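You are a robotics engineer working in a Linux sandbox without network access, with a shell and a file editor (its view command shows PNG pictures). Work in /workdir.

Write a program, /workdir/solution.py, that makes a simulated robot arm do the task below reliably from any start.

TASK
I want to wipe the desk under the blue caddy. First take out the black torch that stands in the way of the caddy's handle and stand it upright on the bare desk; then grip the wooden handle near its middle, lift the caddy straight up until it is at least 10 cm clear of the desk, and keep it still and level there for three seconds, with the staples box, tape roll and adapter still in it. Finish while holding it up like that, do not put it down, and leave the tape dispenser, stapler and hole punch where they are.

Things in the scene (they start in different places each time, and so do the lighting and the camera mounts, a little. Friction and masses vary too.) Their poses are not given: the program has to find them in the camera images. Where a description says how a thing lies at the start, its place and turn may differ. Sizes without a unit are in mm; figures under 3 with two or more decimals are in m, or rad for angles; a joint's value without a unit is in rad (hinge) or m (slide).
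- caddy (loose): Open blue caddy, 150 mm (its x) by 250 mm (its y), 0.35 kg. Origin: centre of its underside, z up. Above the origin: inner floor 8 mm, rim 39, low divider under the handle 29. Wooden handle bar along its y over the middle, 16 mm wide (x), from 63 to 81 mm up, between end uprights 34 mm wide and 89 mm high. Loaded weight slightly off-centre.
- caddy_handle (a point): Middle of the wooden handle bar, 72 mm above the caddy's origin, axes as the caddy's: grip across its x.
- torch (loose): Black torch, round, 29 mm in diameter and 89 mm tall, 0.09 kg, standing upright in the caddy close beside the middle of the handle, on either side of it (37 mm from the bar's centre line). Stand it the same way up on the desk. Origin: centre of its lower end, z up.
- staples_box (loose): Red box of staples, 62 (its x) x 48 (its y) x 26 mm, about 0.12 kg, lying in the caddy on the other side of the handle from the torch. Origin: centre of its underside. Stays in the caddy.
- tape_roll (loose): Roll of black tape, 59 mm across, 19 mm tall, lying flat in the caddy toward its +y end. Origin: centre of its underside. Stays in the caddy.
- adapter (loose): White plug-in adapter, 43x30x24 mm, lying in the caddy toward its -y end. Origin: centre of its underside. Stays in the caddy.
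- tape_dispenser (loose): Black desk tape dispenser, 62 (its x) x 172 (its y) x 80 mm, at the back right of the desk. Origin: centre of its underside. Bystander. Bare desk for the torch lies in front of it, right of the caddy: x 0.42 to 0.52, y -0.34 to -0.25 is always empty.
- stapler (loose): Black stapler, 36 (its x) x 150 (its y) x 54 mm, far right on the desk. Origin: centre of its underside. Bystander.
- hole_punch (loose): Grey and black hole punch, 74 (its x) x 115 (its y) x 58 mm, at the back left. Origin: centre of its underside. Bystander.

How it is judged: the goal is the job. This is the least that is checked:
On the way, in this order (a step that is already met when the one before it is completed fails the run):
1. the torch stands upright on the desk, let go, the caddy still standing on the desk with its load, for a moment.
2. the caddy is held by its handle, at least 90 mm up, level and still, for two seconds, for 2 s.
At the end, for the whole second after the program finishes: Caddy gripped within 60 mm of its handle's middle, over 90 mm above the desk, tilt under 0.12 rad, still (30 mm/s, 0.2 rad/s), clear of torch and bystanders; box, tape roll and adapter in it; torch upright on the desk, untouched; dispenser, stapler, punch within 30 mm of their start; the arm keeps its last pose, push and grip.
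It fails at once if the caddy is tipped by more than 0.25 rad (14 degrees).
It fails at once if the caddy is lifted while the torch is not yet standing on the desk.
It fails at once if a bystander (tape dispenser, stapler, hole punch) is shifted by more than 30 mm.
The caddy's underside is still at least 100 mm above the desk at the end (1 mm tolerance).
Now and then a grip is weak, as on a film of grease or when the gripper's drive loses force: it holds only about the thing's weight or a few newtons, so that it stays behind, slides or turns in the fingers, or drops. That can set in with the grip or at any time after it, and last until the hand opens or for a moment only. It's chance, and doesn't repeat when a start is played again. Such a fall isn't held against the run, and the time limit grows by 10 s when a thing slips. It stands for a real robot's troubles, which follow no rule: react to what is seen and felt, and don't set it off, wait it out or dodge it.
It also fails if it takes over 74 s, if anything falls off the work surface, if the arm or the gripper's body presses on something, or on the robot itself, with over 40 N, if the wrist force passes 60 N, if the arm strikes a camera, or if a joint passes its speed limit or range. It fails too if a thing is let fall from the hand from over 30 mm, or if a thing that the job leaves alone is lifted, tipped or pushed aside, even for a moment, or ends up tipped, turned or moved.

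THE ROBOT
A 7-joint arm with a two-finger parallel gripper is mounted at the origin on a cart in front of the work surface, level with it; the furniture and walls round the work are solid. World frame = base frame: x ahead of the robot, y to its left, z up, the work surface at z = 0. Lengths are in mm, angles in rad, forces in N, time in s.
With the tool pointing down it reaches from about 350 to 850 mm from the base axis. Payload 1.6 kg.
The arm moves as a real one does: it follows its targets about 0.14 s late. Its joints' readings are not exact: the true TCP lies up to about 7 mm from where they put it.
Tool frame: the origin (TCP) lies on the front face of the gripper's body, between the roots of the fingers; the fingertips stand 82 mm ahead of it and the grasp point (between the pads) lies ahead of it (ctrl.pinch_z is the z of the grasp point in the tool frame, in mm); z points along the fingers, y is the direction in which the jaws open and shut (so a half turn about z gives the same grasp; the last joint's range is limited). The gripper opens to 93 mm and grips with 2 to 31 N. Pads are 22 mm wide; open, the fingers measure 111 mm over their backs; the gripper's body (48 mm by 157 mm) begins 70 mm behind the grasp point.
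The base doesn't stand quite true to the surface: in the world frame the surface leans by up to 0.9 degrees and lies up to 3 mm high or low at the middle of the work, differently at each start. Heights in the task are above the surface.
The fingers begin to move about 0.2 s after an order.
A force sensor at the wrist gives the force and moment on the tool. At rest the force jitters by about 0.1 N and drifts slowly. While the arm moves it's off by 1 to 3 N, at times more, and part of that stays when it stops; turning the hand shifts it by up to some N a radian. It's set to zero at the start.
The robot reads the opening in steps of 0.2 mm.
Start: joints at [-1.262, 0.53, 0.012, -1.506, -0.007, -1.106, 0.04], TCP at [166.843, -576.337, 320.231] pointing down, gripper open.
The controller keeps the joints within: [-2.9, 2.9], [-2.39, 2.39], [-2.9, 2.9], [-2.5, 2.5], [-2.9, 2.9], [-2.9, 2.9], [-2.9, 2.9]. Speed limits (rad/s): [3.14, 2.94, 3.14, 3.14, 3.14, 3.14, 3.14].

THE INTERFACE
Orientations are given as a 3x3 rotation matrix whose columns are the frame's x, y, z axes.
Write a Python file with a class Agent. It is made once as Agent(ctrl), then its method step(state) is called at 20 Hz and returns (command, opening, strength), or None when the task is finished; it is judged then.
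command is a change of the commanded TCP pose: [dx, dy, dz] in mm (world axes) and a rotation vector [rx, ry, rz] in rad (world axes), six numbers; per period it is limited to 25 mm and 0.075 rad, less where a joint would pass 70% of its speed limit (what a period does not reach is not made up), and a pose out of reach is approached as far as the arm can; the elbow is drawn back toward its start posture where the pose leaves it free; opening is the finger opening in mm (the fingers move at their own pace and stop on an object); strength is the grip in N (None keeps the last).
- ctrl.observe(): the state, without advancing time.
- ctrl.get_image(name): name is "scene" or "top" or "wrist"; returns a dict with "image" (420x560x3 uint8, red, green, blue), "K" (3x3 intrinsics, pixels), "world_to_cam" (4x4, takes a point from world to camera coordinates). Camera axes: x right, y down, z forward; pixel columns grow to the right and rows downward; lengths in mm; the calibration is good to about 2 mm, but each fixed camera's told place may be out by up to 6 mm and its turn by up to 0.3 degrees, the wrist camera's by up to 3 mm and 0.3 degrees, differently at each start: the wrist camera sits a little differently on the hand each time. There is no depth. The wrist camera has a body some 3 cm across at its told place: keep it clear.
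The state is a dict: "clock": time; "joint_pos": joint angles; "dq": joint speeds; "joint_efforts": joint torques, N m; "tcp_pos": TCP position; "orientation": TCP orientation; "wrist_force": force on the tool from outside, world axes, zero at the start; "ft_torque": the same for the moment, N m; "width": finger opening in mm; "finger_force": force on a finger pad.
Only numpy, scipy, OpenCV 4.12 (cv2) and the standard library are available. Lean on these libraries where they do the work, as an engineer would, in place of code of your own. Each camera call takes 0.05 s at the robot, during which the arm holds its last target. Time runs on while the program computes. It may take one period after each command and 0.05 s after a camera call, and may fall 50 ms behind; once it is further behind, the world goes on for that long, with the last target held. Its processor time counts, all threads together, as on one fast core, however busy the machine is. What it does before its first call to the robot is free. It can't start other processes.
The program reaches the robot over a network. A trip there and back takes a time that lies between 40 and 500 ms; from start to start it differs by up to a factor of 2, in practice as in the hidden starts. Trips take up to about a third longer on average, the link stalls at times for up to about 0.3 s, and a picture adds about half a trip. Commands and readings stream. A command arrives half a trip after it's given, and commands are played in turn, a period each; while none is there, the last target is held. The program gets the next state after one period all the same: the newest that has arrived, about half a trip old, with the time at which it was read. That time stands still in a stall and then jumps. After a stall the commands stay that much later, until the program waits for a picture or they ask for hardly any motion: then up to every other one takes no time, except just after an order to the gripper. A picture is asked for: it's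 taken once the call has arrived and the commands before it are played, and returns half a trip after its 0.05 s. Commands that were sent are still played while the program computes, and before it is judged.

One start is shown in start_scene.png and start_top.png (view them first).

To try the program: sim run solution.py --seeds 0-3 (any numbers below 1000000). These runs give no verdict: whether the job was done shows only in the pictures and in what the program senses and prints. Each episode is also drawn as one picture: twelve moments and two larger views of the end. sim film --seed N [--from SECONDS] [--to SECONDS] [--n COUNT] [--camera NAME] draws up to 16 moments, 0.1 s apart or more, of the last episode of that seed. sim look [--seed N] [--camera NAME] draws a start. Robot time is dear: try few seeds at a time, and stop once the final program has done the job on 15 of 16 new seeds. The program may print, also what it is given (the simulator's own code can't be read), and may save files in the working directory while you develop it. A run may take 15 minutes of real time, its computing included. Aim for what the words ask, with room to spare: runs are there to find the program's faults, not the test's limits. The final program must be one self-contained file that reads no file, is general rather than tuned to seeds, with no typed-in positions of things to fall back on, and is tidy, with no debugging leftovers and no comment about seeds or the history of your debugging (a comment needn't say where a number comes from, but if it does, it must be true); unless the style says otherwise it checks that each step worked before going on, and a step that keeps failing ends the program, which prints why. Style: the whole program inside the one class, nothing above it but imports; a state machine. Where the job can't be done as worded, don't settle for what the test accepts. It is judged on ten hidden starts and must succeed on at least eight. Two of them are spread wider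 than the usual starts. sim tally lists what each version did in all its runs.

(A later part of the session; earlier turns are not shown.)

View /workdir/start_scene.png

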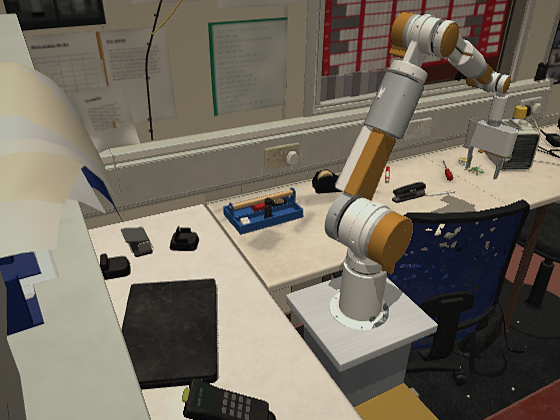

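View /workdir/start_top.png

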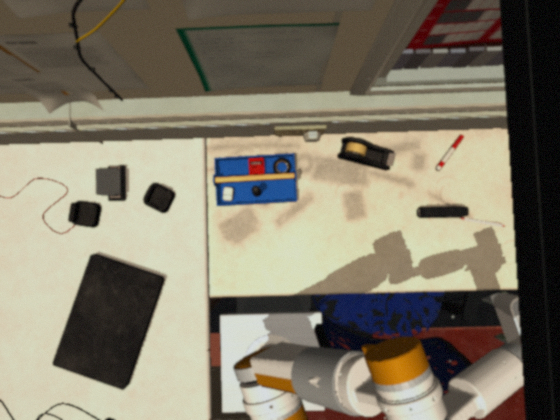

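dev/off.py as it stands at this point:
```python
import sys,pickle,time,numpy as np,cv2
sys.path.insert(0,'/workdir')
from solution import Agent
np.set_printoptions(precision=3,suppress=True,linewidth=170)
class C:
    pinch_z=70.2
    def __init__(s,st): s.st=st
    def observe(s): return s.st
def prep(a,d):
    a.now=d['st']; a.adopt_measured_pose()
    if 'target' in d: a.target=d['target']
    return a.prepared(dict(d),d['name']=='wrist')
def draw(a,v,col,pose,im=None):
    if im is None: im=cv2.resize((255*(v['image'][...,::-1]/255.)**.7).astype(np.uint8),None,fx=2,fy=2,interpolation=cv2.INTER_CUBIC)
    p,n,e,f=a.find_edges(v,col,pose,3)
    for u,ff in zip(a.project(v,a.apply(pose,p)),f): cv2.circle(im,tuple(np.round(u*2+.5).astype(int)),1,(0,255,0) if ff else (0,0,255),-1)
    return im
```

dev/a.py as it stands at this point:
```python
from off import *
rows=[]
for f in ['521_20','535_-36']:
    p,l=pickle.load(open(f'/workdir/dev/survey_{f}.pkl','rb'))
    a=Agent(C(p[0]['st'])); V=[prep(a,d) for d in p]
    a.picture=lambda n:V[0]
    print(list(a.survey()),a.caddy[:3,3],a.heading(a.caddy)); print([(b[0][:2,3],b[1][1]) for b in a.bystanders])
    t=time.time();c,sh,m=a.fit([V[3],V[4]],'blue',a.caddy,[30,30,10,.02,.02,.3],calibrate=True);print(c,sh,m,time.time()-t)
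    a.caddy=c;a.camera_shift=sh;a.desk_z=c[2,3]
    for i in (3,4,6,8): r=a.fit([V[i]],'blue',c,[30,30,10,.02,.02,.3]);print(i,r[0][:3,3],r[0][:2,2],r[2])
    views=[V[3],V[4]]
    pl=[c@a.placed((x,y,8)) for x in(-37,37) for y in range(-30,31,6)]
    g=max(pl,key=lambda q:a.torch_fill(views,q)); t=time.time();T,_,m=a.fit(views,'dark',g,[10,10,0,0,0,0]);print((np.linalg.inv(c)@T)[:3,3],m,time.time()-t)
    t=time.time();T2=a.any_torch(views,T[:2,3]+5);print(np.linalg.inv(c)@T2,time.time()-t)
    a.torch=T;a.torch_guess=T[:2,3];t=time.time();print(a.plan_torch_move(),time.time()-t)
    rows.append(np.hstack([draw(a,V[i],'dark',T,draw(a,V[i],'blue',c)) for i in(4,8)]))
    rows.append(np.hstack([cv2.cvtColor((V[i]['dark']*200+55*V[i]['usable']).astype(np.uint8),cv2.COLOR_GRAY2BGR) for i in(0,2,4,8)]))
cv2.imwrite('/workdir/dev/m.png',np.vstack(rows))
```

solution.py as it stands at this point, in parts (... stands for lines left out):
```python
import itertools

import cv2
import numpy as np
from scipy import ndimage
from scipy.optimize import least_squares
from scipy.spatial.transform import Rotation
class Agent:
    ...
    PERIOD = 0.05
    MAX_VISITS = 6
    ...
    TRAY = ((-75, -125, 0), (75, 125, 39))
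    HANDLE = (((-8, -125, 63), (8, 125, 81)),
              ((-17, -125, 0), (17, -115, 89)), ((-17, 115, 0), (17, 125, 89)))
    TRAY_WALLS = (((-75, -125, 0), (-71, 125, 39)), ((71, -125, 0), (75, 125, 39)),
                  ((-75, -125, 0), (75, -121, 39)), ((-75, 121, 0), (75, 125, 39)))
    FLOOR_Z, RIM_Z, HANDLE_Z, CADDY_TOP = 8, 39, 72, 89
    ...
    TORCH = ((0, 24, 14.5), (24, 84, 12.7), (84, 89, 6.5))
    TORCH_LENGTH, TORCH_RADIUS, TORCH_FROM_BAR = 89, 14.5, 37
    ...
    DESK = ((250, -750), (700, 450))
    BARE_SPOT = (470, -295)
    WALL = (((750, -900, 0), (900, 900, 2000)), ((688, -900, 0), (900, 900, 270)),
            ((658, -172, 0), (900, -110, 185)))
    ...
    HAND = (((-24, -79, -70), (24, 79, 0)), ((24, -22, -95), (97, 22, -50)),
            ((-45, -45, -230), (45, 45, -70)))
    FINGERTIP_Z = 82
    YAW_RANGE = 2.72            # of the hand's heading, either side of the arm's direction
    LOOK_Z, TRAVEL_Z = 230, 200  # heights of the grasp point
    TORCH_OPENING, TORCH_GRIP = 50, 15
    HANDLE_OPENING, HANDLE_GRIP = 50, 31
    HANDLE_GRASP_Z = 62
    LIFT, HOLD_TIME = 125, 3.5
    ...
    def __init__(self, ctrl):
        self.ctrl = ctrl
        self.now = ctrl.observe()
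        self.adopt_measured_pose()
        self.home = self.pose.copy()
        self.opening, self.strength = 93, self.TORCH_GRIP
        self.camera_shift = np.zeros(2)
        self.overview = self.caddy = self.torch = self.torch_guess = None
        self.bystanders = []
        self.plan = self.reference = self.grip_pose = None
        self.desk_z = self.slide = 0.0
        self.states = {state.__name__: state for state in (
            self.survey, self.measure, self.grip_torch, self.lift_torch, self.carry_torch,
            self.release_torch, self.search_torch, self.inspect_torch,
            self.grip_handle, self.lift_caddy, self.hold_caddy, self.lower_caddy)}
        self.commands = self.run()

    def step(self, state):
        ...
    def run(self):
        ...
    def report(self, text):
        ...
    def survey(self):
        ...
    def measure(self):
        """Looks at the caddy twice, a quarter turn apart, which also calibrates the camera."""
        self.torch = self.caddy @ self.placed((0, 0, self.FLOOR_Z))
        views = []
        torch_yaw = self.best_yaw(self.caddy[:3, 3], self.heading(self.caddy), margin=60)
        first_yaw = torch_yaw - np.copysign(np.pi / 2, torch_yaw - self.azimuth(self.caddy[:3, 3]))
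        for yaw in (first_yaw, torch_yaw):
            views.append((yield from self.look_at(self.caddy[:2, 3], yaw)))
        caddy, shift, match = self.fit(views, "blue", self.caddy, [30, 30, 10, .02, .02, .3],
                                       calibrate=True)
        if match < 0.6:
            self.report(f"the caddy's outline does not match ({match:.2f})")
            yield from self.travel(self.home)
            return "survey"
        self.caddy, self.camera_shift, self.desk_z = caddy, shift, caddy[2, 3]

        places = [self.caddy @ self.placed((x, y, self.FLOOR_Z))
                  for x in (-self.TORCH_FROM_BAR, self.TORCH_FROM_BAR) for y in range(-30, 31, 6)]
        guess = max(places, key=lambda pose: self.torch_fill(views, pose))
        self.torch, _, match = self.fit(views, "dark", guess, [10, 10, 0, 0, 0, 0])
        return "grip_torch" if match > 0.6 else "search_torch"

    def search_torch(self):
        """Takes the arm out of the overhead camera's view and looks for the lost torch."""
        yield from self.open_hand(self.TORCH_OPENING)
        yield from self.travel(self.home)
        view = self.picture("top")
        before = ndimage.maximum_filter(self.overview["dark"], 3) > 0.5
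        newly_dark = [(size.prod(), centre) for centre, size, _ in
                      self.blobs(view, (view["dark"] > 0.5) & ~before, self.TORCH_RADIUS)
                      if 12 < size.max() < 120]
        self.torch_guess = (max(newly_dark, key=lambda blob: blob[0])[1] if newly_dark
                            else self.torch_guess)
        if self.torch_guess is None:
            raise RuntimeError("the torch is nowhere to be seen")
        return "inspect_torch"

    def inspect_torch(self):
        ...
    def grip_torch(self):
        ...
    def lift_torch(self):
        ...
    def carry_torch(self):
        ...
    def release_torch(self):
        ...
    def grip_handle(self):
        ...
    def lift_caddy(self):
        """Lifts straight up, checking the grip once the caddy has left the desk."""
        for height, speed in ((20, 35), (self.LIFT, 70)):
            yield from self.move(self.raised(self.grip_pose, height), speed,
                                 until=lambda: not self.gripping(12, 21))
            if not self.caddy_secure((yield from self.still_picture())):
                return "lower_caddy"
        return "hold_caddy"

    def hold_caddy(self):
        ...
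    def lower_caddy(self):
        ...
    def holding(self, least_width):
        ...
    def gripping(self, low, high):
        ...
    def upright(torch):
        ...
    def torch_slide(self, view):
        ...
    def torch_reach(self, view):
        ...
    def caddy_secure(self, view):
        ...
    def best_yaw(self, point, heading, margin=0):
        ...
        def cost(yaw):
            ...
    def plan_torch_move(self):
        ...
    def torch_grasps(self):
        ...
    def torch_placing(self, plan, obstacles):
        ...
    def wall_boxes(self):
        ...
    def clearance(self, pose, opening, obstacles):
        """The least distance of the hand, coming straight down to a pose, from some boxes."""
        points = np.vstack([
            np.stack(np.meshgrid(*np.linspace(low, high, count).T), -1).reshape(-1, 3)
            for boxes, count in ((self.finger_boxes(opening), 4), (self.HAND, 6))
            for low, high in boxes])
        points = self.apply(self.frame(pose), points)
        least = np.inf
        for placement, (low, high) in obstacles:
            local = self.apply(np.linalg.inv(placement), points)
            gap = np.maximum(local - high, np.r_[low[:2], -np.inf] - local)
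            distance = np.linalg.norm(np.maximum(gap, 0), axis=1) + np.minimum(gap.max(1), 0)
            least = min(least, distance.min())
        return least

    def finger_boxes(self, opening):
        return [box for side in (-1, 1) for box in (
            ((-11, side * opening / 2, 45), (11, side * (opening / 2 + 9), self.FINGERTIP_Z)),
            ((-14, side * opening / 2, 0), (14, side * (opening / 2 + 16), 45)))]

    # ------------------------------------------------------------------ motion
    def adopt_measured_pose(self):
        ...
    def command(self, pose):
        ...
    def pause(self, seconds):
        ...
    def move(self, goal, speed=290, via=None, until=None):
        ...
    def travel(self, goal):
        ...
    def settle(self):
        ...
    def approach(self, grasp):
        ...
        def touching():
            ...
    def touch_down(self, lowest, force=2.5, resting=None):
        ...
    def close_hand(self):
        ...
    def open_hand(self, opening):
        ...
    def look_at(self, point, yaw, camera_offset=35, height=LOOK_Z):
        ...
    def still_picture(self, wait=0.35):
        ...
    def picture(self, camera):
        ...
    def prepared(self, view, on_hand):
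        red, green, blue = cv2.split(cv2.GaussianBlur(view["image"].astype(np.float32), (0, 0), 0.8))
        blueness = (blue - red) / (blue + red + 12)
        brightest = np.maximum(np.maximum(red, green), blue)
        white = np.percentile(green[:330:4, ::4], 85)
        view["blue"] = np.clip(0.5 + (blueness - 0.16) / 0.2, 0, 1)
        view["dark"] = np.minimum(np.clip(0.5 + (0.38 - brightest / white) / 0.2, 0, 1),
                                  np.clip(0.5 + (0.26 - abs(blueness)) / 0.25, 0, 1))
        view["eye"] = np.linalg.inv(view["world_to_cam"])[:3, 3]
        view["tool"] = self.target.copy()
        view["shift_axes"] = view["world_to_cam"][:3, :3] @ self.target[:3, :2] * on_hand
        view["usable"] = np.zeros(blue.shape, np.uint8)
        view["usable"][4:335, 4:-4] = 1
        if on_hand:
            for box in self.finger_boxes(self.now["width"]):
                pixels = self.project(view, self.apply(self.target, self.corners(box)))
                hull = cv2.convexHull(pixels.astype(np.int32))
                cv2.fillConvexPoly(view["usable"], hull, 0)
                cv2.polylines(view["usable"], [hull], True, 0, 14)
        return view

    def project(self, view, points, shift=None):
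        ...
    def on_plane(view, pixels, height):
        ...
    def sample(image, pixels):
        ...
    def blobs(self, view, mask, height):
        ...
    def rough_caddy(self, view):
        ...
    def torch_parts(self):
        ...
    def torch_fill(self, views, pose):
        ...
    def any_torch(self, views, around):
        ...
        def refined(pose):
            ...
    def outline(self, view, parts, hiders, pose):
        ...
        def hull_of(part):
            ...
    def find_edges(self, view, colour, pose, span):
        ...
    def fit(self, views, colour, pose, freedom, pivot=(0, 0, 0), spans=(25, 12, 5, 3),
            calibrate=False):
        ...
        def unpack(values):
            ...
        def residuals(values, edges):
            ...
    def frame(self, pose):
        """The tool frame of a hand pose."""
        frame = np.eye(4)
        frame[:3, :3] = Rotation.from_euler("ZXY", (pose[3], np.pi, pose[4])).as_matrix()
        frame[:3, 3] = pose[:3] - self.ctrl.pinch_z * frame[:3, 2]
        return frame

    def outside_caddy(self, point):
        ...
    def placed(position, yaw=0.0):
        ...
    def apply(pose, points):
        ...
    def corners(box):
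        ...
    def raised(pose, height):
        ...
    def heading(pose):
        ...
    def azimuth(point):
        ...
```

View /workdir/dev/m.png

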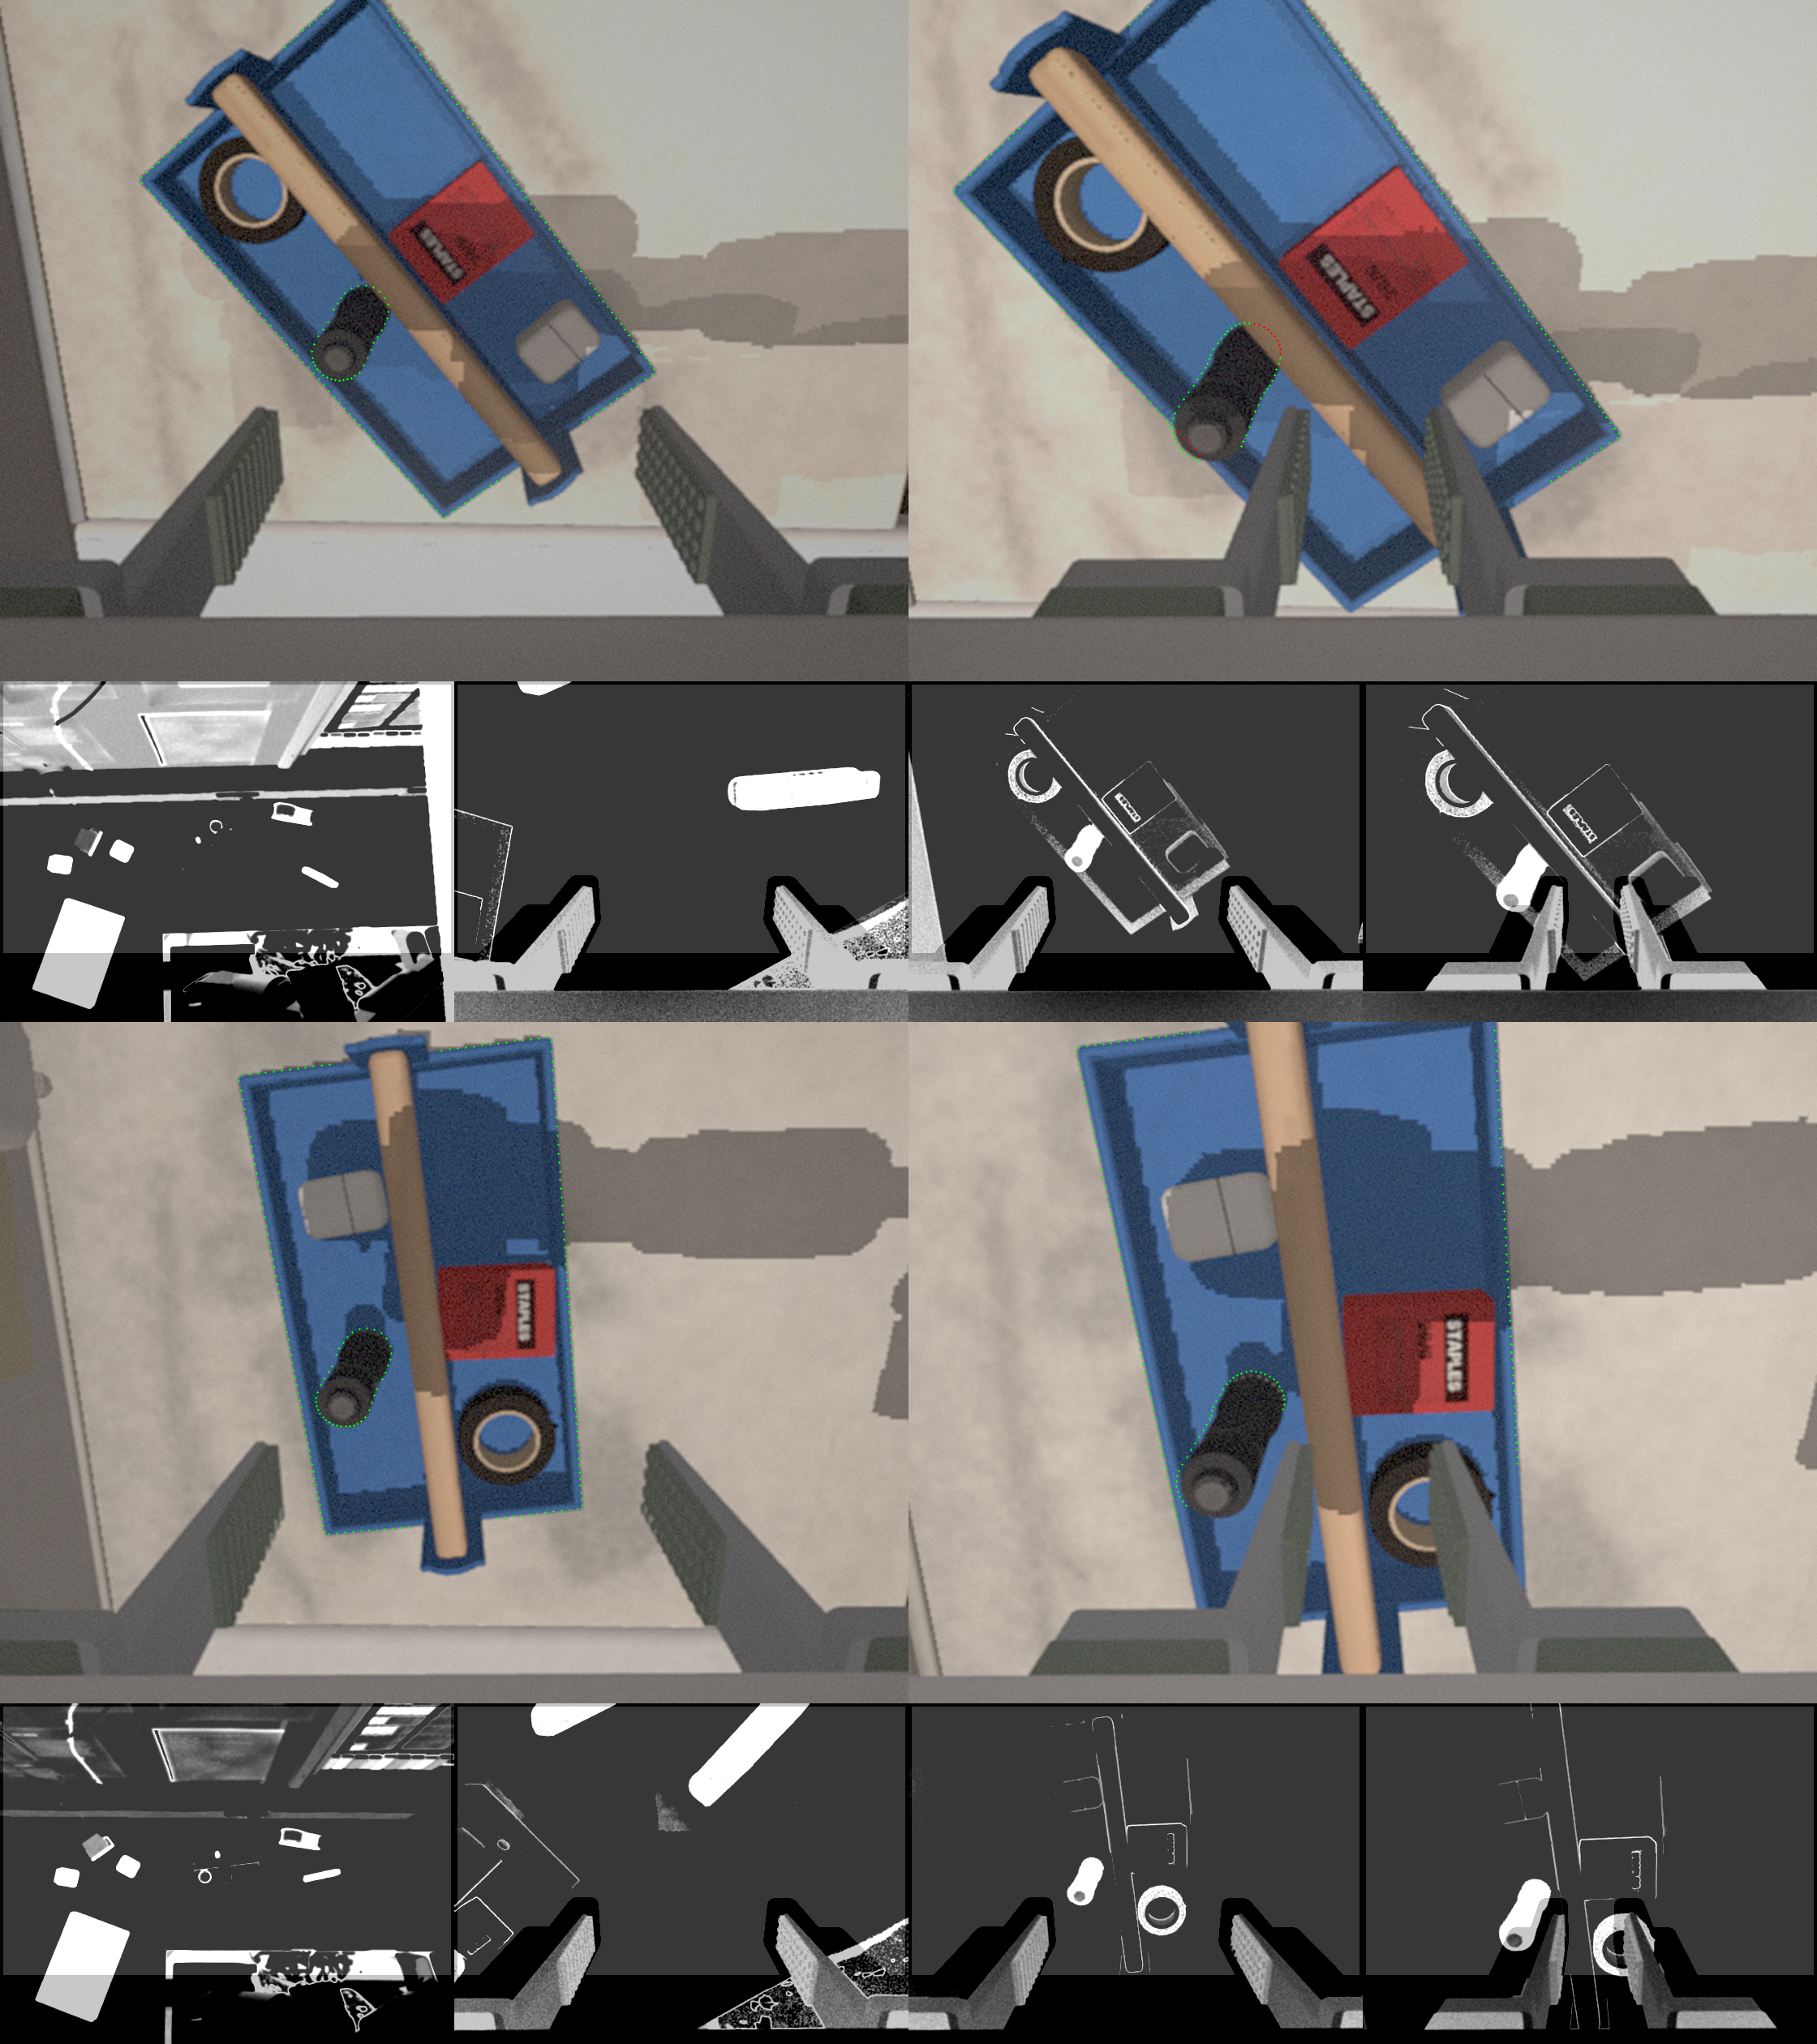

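```bash
cd /workdir; python3 - <<'E'
s=open('solution.py').read()
s=s.replace('''        red, green, blue = cv2.split(cv2.GaussianBlur(view["image"].astype(np.float32), (0, 0), 0.8))
        blueness = (blue - red) / (blue + red + 12)
        brightest = np.maximum(np.maximum(red, green), blue)
        white = np.percentile(green[:330:4, ::4], 85)
        view["blue"] = np.clip(0.5 + (blueness - 0.16) / 0.2, 0, 1)
        view["dark"] = np.minimum(np.clip(0.5 + (0.38 - brightest / white) / 0.2, 0, 1),
                                  np.clip(0.5 + (0.26 - abs(blueness)) / 0.25, 0, 1))
        view["eye"] = np.linalg.inv(view["world_to_cam"])[:3, 3]
        view["tool"] = self.target.copy()
        view["shift_axes"] = view["world_to_cam"][:3, :3] @ self.target[:3, :2] * on_hand
''','''        image = cv2.GaussianBlur(view["image"].astype(np.float32), (0, 0), 0.8)
        white = np.percentile(image[:330:4, ::4], 88, axis=(0, 1)).astype(np.float32)
        red, green, blue = cv2.split(image / white)
        blueness = (blue - red) / (blue + red + 0.08)
        brightest = np.maximum(np.maximum(red, green), blue)
        view["blue"] = np.clip(0.5 + (blueness - 0.2) / 0.2, 0, 1)
        view["dark"] = np.minimum(np.clip(0.5 + (0.36 - brightest) / 0.2, 0, 1),
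                                  np.clip(0.5 + (0.25 - abs(blueness)) / 0.2, 0, 1))
        view["eye"] = np.linalg.inv(view["world_to_cam"])[:3, 3]
        view["tool"] = np.linalg.inv(view["world_to_cam"]) @ self.tool_to_camera
        view["shift_axes"] = self.tool_to_camera[:3, :2] * on_hand
''')
s=s.replace('self.apply(self.target, self.corners(box))','self.apply(view["tool"], self.corners(box))')
s=s.replace('''        self.camera_shift = np.zeros(2)
''','''        self.tool_to_camera = ctrl.get_image("wrist")["world_to_cam"] @ self.target
        self.camera_shift = np.zeros(2)
''')
s=s.replace('range(-30, 31, 6)','range(-54, 55, 6)')
s=s.replace('''        frame = np.eye(4)
        frame[:3, :3] = Rotation.from_euler("ZXY", (pose[3], np.pi, pose[4])).as_matrix()
        frame[:3, 3] = pose[:3] - self.ctrl.pinch_z * frame[:3, 2]
        return frame
''','''        cos, sin = np.cos(pose[4]), np.sin(pose[4])
        down = np.array([[cos, 0, sin, 0], [0, -1, 0, 0], [sin, 0, -cos, 0], [0, 0, 0, 1]])
        return self.placed(pose[:3], pose[3]) @ down @ self.placed((0, 0, -self.ctrl.pinch_z))
''')
s=s.replace('''        points = np.vstack([
            np.stack(np.meshgrid(*np.linspace(low, high, count).T), -1).reshape(-1, 3)
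            for boxes, count in ((self.finger_boxes(opening), 4), (self.HAND, 6))
            for low, high in boxes])
        points = self.apply(self.frame(pose), points)
''','''        points = self.apply(self.frame(pose), self.hand_points(opening))
''')
s=s.replace('''    def finger_boxes(''','''    @functools.cache
    def hand_points(self, opening):
        return np.vstack([
            np.stack(np.meshgrid(*np.linspace(low, high, count).T), -1).reshape(-1, 3)
            for boxes, count in ((self.finger_boxes(opening), 4), (self.HAND, 6))
            for low, high in boxes])

    def finger_boxes(''')
s=s.replace('import itertools','import functools\nimport itertools')
open('solution.py','w').write(s)
E
cat > dev/wrap.py <<'E'

import pickle, os, time
Base=Agent
class Agent(Base):
    def __init__(s,ctrl):
        s.pics=[];s.log=[];s.cur='';s.fits=[]
        np.set_printoptions(precision=2,suppress=True,linewidth=170)
        super().__init__(ctrl)
        s.tag=str(time.time_ns())[5:13]; print('tag',s.tag)
    def report(s,t):
        if t in s.states: s.cur=t
        super().report(t)
    def picture(s,n):
        v=super().picture(n)
        s.pics.append(dict(image=v['image'],K=v['K'],world_to_cam=v['world_to_cam'],st=s.now,name=n,target=s.target.copy(),cur=s.cur,t2c=s.tool_to_camera)); v['i']=len(s.pics)-1
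        return v
    def fit(s,views,col,*a,**k):
        r=super().fit(views,col,*a,**k); s.fits.append(([v['i'] for v in views],col,r,s.cur))
        if s.cur not in('hold_caddy','inspect_torch'): print('        fit',col,r[0][:3,3],r[0][:3,2],r[1] if k.get('calibrate') else '',round(r[2],2))
        return r
    def any_torch(s,*a):
        r=super().any_torch(*a); print('        any',None if r is None else (r[:3,3],r[:3,2]),[round(f[2][2],2) for f in s.fits[-5:]]); return r
    def torch_slide(s,v):
        r=super().torch_slide(v); print('        slide',r,s.torch_reach(v),s.now['width'],round(s.now['finger_force'],1)); return r
    def plan_torch_move(s):
        r=super().plan_torch_move(); print('        plan',r['grasp'],r['place'],r['opening'],r['stands'],round(r['lift'])); return r
    def step(s,st):
        try: r=super().step(st)
        except Exception:
            s.dump(); raise
        s.log.append((st,s.pose.copy(),s.opening,s.cur))
        if r is None or st['clock']>73 and len(s.log)%20==0:
            s.dump()
        if r is None: print('        end slide %.1f z %.1f Fz %.1f ff %.1f'%(s.slide,s.fits[-1][2][0][2,3]-s.desk_z,st['wrist_force'][2],st['finger_force']),s.fits[-1][2][0][:3,2])
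        return r
    def dump(s): pickle.dump((s.pics,s.log,s.fits),open(f'/workdir/dev/r_{s.tag}.pkl','wb'))
E
cat solution.py dev/wrap.py > dev/t.py; sim run dev/t.py --seeds 0-2
```

```text
seed 0: ran (43.08 s, 1.41 s of it while the program computed)
  peaks (forces smoothed over 0.04 s; joint_speed as a share of its limit): {'wrist_N': 31.64, 'joint_speed': 0.55}
  printed:
    tag 14162751
      0.1 s  survey
      0.3 s  measure
            fit blue [530.59 -37.76   1.43] [ 0.   -0.02  1.  ] [ 2.78 -0.07] 0.98
            fit dark [565.71  -7.56   9.76] [ 0.   -0.02  1.  ]  0.65
      5.5 s  grip_torch
            plan [564.72  -7.32  57.61  -0.23  -0.1 ] [ 469.47 -293.53   49.28   -0.78   -0.1 ] 50 True 106
     10.4 s  lift_torch
            slide -0.5 0.5 28.712 15.0
     11.9 s  carry_torch
            slide 2.0 3.0 28.712 15.0
     14.0 s  release_torch
            fit dark [ 469.07 -293.71  -13.62] [0. 0. 1.]  0.97
     17.7 s  grip_handle
            fit blue [530.82 -38.05   1.64] [ 0.   -0.01  1.  ]  0.99
            fit blue [529.73 -38.18   1.24] [ 0.   -0.01  1.  ]  0.99
     22.3 s  lift_caddy
            fit blue [530.28 -38.45  21.65] [ 0.   -0.01  1.  ]  0.99
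            fit blue [530.14 -38.36 126.09] [ 0.   -0.01  1.  ]  0.98
     25.7 s  hold_caddy
     26.7 s  the caddy has slipped: 6 mm, 0.01 rad, grip 31 N, outline match 0.98
     26.7 s  lower_caddy
     30.1 s  grip_handle
            fit blue [531.06 -37.87   1.7 ] [ 0.   -0.01  1.  ]  0.99
            fit blue [530.07 -37.98   1.23] [ 0.   -0.01  1.  ]  0.99
     34.9 s  lift_caddy
            fit blue [530.29 -38.15  21.48] [ 0.   -0.01  1.  ]  0.99
            fit blue [530.19 -38.07 125.91] [ 0.   -0.01  1.  ]  0.98
     38.1 s  hold_caddy
     41.7 s  done: the caddy is held up, level and still
            end slide 0.2 z 124.8 Fz -6.1 ff 31.0 [-0.   -0.01  1.  ]
seed 1: ran (30.5 s, 0.26 s of it while the program computed)
  peaks (forces smoothed over 0.04 s; joint_speed as a share of its limit): {'wrist_N': 30.45, 'joint_speed': 0.4}
  printed:
    tag 14162750
      0.1 s  survey
      0.3 s  measure
            fit blue [537.45  98.26  -3.39] [ 0.01 -0.    1.  ] [2.72 2.52] 0.98
            fit dark [543.08  61.98   4.39] [ 0.01 -0.    1.  ]  0.78
      5.7 s  grip_torch
            plan [543.08  61.98  52.19  -1.44   0.  ] [ 469.69 -294.51   44.42   -2.12    0.  ] 50 True 56
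      9.3 s  lift_torch
            slide 0.5 -2.0 28.712 15.0
     10.4 s  carry_torch
            slide 3.0 0.5 28.712 15.0
     12.6 s  release_torch
            fit dark [ 471.67 -292.29  -12.01] [0. 0. 1.]  0.95
     16.1 s  grip_handle
            fit blue [537.55  98.31  -3.28] [ 0.02 -0.    1.  ]  0.99
            fit blue [537.68  97.39  -2.78] [ 0.02 -0.    1.  ]  1.0
     22.3 s  lift_caddy
            fit blue [537.39  97.31  17.22] [ 0.02 -0.    1.  ]  1.0
            fit blue [537.35  97.3  121.95] [ 0.02 -0.    1.  ]  0.99
     25.4 s  hold_caddy
     29.1 s  done: the caddy is held up, level and still
            end slide 0.2 z 125.3 Fz -6.4 ff 31.0 [ 0.02 -0.    1.  ]
seed 2: ran (30.5 s, 0.21 s of it while the program computed)
  peaks (forces smoothed over 0.04 s; joint_speed as a share of its limit): {'wrist_N': 28.86, 'joint_speed': 0.42}
  printed:
    tag 14162721
      0.1 s  survey
      0.2 s  measure
            fit blue [487.38  56.66  -2.12] [-0.   -0.01  1.  ] [ 2.98 -1.27] 0.98
            fit dark [511.12  22.1    5.49] [-0.   -0.01  1.  ]  0.76
      5.4 s  grip_torch
            plan [511.12  22.1   53.29  -1.26   0.  ] [ 470.34 -294.59   45.68   -1.86    0.  ] 50 True 56
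      8.9 s  lift_torch
            slide -0.5 -1.0 28.712 15.0
      9.9 s  carry_torch
            slide -0.5 -1.0 28.712 15.0
     11.9 s  release_torch
            fit dark [ 471.98 -294.13  -17.69] [0. 0. 1.]  0.97
     15.6 s  grip_handle
            fit blue [486.99  56.64  -2.16] [-0.   -0.01  1.  ]  0.99
            fit blue [486.86  57.02  -2.12] [ 0.   -0.01  1.  ]  1.0
     22.4 s  lift_caddy
            fit blue [486.7   56.97  17.97] [-0.   -0.01  1.  ]  0.99
            fit blue [486.61  56.8  122.62] [ 0.   -0.01  1.  ]  0.99
     25.6 s  hold_caddy
     29.1 s  done: the caddy is held up, level and still
            end slide 0.2 z 124.8 Fz -6.4 ff 31.0 [-0.   -0.01  1.  ]
seed 0 drawn, picture: /workdir/pics/film_6_0.png
seed 1 drawn, picture: /workdir/pics/film_6_1.png
seed 2 drawn, picture: /workdir/pics/film_6_2.png
3 run
```

View /workdir/pics/film_6_0.png

```bash
cd /workdir/dev; cat >> off.py <<'E'
def load(tag):
    p,l,f=pickle.load(open(f'/workdir/dev/r_{tag}.pkl','rb'))
    c=C(l[0][0]); c.get_image=lambda n:dict(world_to_cam=np.eye(4))
    a=Agent(c); a.tool_to_camera=p[0]['t2c']; a.camera_shift=f[0][2][1]; a.caddy=f[0][2][0]; a.desk_z=a.caddy[2,3]
    V=[prep(a,d) for d in p]
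    return a,V,l,f
def sheet(ims,n=4,fn='/workdir/dev/m.png'):
    ims=list(ims)
    while len(ims)%n: ims.append(ims[0]*0)
    cv2.imwrite(fn,np.vstack([np.hstack(ims[i:i+n]) for i in range(0,len(ims),n)]))
def plog(l,t0,t1,k=1):
    for st,p,o,c in l[::k]:
        if t0<=st['clock']<=t1: print('%.2f %s cmd %.1f meas %.1f'%(st['clock'],c,p[2],st['tcp_pos'][2]+70.2*st['orientation'][2,2]),st['wrist_force'].round(1),st['ft_torque'].round(2),o,round(st['width'],1),round(st['finger_force'],1))
E
cat > a.py <<'E'
from off import *
ims=[]
for t in ['14162751','14162750','14162721']:
    a,V,l,f=load(t)
    for i in (1,2,3,4,5,6,7,8):
        ims.append(V[i]['image'][...,::-1])
    if t=='14162751': plog(l,13.8,16.5,2); plog(l,25,29.5,2)
sheet(ims)
E
python3 a.py
```

View /workdir/dev/m.png

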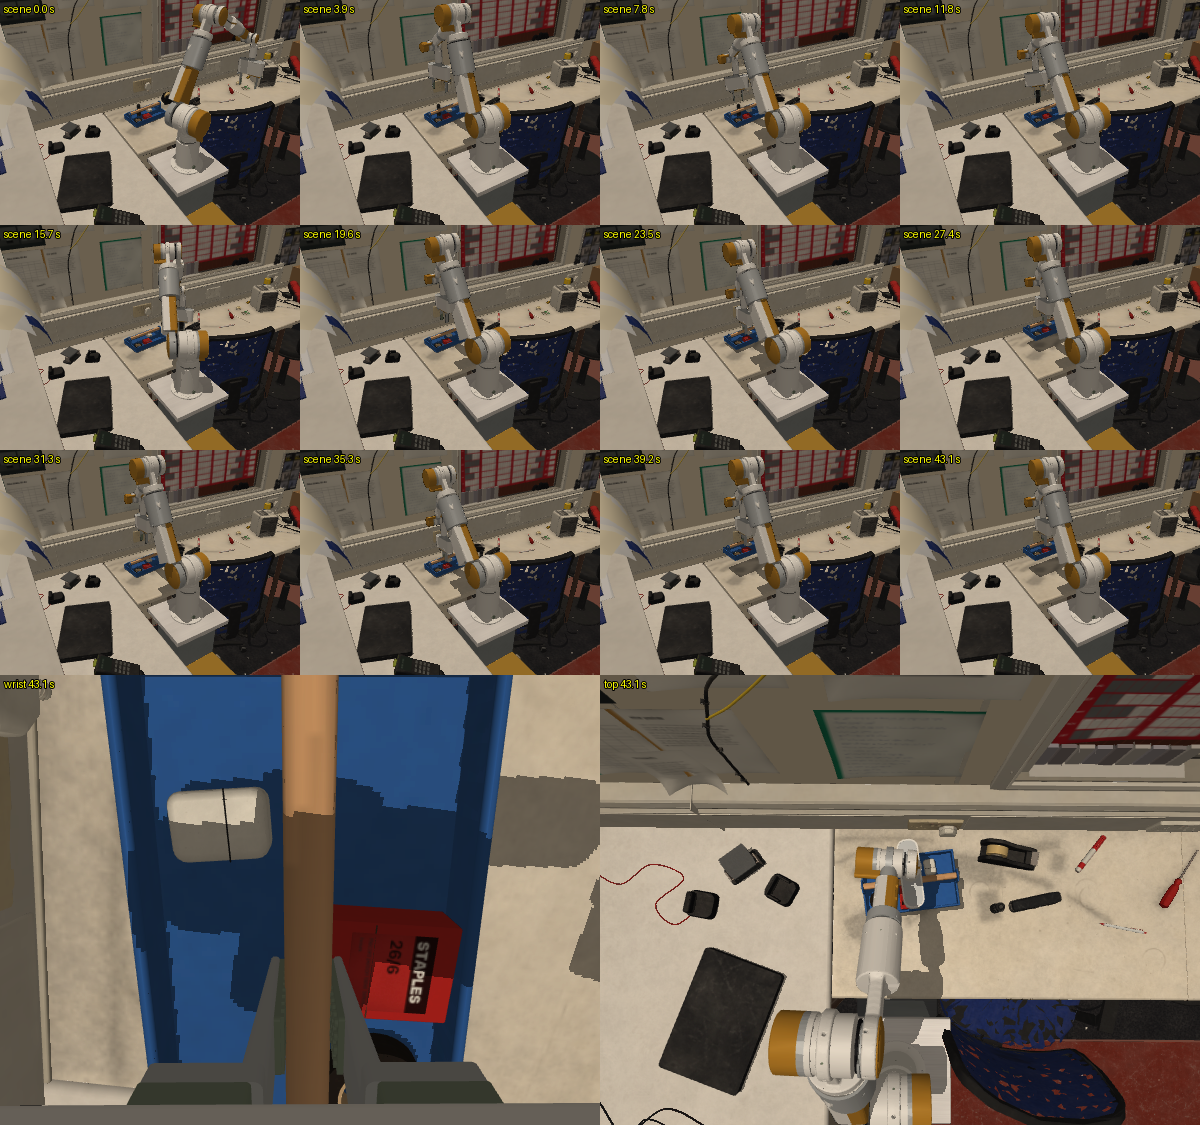

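```text
13.81 release_torch cmd 78.3 meas 79.9 [-4.2 -0.2 -0.1] [-0.04  0.08  0.02] 0 28.7 15.0
14.07 release_torch cmd 72.2 meas 79.9 [-4.1  0.1 -0.1] [-0.04  0.09  0.03] 0 28.7 15.0
14.18 release_torch cmd 64.9 meas 79.6 [-4.4  0.2  0.2] [-0.04  0.09  0.03] 0 28.7 15.0
14.28 release_torch cmd 61.3 meas 76.6 [-4.1 -0.3  0.2] [-0.04  0.09  0.03] 0 28.7 15.0
14.38 release_torch cmd 61.3 meas 69.6 [-4.  -0.6  0.1] [-0.05  0.08  0.02] 0 28.7 15.0
14.47 release_torch cmd 59.9 meas 62.6 [-4.1 -0.1 -0.5] [-0.05  0.08  0.03] 0 28.7 15.0
14.57 release_torch cmd 58.3 meas 60.2 [-4.3 -0.2 -0.3] [-0.05  0.09  0.03] 0 28.7 15.0
14.67 release_torch cmd 56.7 meas 60.1 [-4.1 -0.3 -0.1] [-0.05  0.08  0.03] 0 28.7 15.0
14.78 release_torch cmd 55.1 meas 59.5 [-4.  -0.1 -0.1] [-0.06  0.08  0.03] 0 28.7 15.0
14.88 release_torch cmd 53.5 meas 58.3 [-4.  -0.4 -0.3] [-0.05  0.09  0.02] 0 28.7 15.0
14.97 release_torch cmd 51.9 meas 56.4 [-4.2  0.  -0.2] [-0.05  0.09  0.03] 0 28.7 15.0
15.07 release_torch cmd 50.3 meas 54.5 [-4.3 -0.1  0.1] [-0.06  0.09  0.02] 0 28.7 15.0
15.18 release_torch cmd 48.7 meas 52.7 [-4.3 -0.1  0.1] [-0.05  0.09  0.02] 0 28.7 15.0
15.28 release_torch cmd 47.1 meas 51.2 [-4.1 -0.3 -0.1] [-0.05  0.09  0.02] 0 28.7 15.0
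15.38 release_torch cmd 45.5 meas 49.6 [-4.  -0.4 -0.2] [-0.06  0.09  0.02] 0 28.7 15.0
15.47 release_torch cmd 43.9 meas 48.0 [-4.3 -0.3 -0.3] [-0.05  0.09  0.02] 0 28.7 15.0
15.57 release_torch cmd 43.9 meas 47.2 [-5.3  2.1 19. ] [0.64 0.52 0.01] 60 28.7 15.0
15.68 release_torch cmd 43.9 meas 47.1 [-6.4  3.5 24.9] [0.95 0.82 0.01] 60 28.7 15.0
15.78 release_torch cmd 43.9 meas 47.1 [-7.2  4.6 26.1] [1.08 0.96 0.03] 60 28.7 15.0
15.88 release_torch cmd 43.9 meas 45.4 [-4.2 -0.1  0.3] [-0.03  0.11  0.03] 60 40.7 0.0
15.97 release_torch cmd 45.2 meas 43.7 [-4.2  0.4  0.5] [-0.03  0.1   0.03] 60 57.4 0.0
16.07 release_torch cmd 54.6 meas 43.4 [-4.1  0.   0.9] [-0.03  0.1   0.02] 60 59.8 0.0
16.18 release_torch cmd 70.8 meas 43.6 [-4.  -0.1  0.5] [-0.04  0.09  0.03] 60 59.9 0.0
16.27 release_torch cmd 91.1 meas 48.0 [-4.  -0.3 -0.1] [-0.03  0.1   0.03] 60 59.9 0.0
16.38 release_torch cmd 112.8 meas 60.5 [-4.6 -0.7 -0.1] [-0.03  0.09  0.03] 60 59.9 0.0
16.40 release_torch cmd 133.1 meas 64.9 [-5.  -0.7  0.5] [-0.05  0.1   0.03] 60 59.9 0.0
25.08 lift_caddy cmd 188.6 meas 179.0 [ 1.2  0.2 -6.6] [-0.   -0.08 -0.01] 0 15.7 31.0
25.18 lift_caddy cmd 188.6 meas 184.2 [ 1.  -0.4 -6.2] [-0.01 -0.08 -0.  ] 0 15.7 31.0
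25.28 hold_caddy cmd 188.6 meas 187.4 [ 1.2 -0.4 -5.7] [-0.01 -0.09  0.01] 0 15.7 31.0
25.77 hold_caddy cmd 188.6 meas 188.5 [ 1.3  0.  -5.9] [-0.02 -0.08  0.  ] 0 15.7 31.0
26.03 hold_caddy cmd 188.6 meas 188.8 [ 1.3 -0.1 -5.8] [-0.01 -0.1   0.  ] 0 15.7 31.0
26.29 hold_caddy cmd 188.6 meas 188.8 [ 1.2 -0.1 -6.2] [-0.01 -0.09  0.  ] 0 15.7 31.0
26.54 lower_caddy cmd 187.6 meas 188.8 [ 0.7 -0.1 -6.4] [-0.02 -0.03 -0.01] 0 15.9 31.0
26.80 lower_caddy cmd 179.8 meas 188.7 [ 1.  -0.4 -6.2] [-0.01 -0.09 -0.  ] 0 15.9 31.0
26.89 lower_caddy cmd 166.3 meas 188.6 [ 0.8  0.  -5.7] [-0.01 -0.04 -0.  ] 0 15.9 31.0
26.92 lower_caddy cmd 149.2 meas 188.3 [ 1.  -0.1 -5.6] [-0.02 -0.06 -0.  ] 0 15.9 31.0
26.92 lower_caddy cmd 130.5 meas 188.3 [ 1.  -0.1 -5.6] [-0.02 -0.06 -0.  ] 0 15.9 31.0
27.20 lower_caddy cmd 112.3 meas 172.4 [ 0.7 -0.1 -6.7] [-0.01 -0.04 -0.  ] 0 15.9 31.0
27.30 lower_caddy cmd 96.8 meas 170.6 [ 1.8 -0.3 -5.1] [-0.02 -0.12  0.  ] 0 15.9 31.0
27.40 lower_caddy cmd 85.9 meas 159.1 [ 1.5 -0.  -4.7] [-0.   -0.11  0.  ] 0 15.9 31.0
27.50 lower_caddy cmd 81.8 meas 140.3 [ 1.3  0.6 -5.3] [-0.01 -0.07 -0.  ] 0 15.9 31.0
27.60 lower_caddy cmd 81.8 meas 120.9 [ 1.   0.2 -6.1] [-0.   -0.08  0.  ] 0 15.9 31.0
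27.70 lower_caddy cmd 81.8 meas 103.7 [ 1.1 -0.1 -6.8] [-0.02 -0.08  0.01] 0 15.9 31.0
27.80 lower_caddy cmd 81.8 meas 90.3 [ 1.3  0.3 -6.8] [-0.02 -0.08  0.  ] 0 15.9 31.0
27.90 lower_caddy cmd 80.2 meas 83.0 [ 1.3 -0.3 -7.1] [-0.01 -0.08  0.01] 0 15.9 15.0
28.00 lower_caddy cmd 78.6 meas 81.8 [ 1.2 -0.2 -6. ] [-0.02 -0.1  -0.  ] 0 15.9 15.0
28.10 lower_caddy cmd 77.3 meas 82.3 [ 1.3 -0.2 -5.9] [-0.01 -0.09 -0.  ] 0 15.9 15.0
28.19 lower_caddy cmd 77.3 meas 82.6 [ 0.9 -0.2 -5.9] [-0.01 -0.07 -0.01] 0 15.9 15.0
28.30 lower_caddy cmd 77.1 meas 82.1 [ 1.1  0.2 -5.8] [-0.01 -0.09  0.  ] 0 15.9 15.0
28.40 lower_caddy cmd 75.6 meas 80.3 [ 1.2 -0.1 -5.8] [-0.01 -0.09 -0.  ] 0 15.9 15.0
28.42 lower_caddy cmd 75.0 meas 80.0 [ 0.9 -0.  -5.7] [-0.01 -0.08 -0.  ] 0 15.9 15.0
28.42 lower_caddy cmd 75.0 meas 80.0 [ 0.9 -0.  -5.7] [-0.01 -0.08 -0.  ] 0 15.9 15.0
28.70 lower_caddy cmd 74.2 meas 76.9 [ 1.5 -0.1 -6.1] [-0.01 -0.11 -0.  ] 0 15.9 15.0
28.80 lower_caddy cmd 72.6 meas 76.6 [ 1.4 -0.  -6. ] [-0.01 -0.09 -0.  ] 0 15.9 15.0
28.90 lower_caddy cmd 71.0 meas 75.8 [ 1.3 -0.2 -6. ] [-0.01 -0.1   0.01] 0 15.9 15.0
29.00 lower_caddy cmd 70.0 meas 75.0 [ 1.4 -0.2 -5.9] [-0.01 -0.07 -0.  ] 0 15.9 15.0
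29.10 lower_caddy cmd 69.1 meas 74.1 [ 1.3 -0.2 -5.8] [-0.02 -0.09 -0.  ] 0 15.9 15.0
29.20 lower_caddy cmd 67.6 meas 72.6 [ 1.2 -0.5 -6. ] [-0.01 -0.09 -0.01] 0 15.9 15.0
29.30 lower_caddy cmd 66.0 meas 70.9 [ 1.1 -0.2 -6.2] [-0.02 -0.09 -0.01] 0 15.9 15.0
29.40 lower_caddy cmd 64.8 meas 69.8 [ 1.1 -0.4 -5.6] [-0.02 -0.06 -0.  ] 0 15.9 15.0
29.50 lower_caddy cmd 64.4 meas 69.3 [0.2 1.  5.9] [0.24 0.38 0.03] 50 15.9 15.0
```

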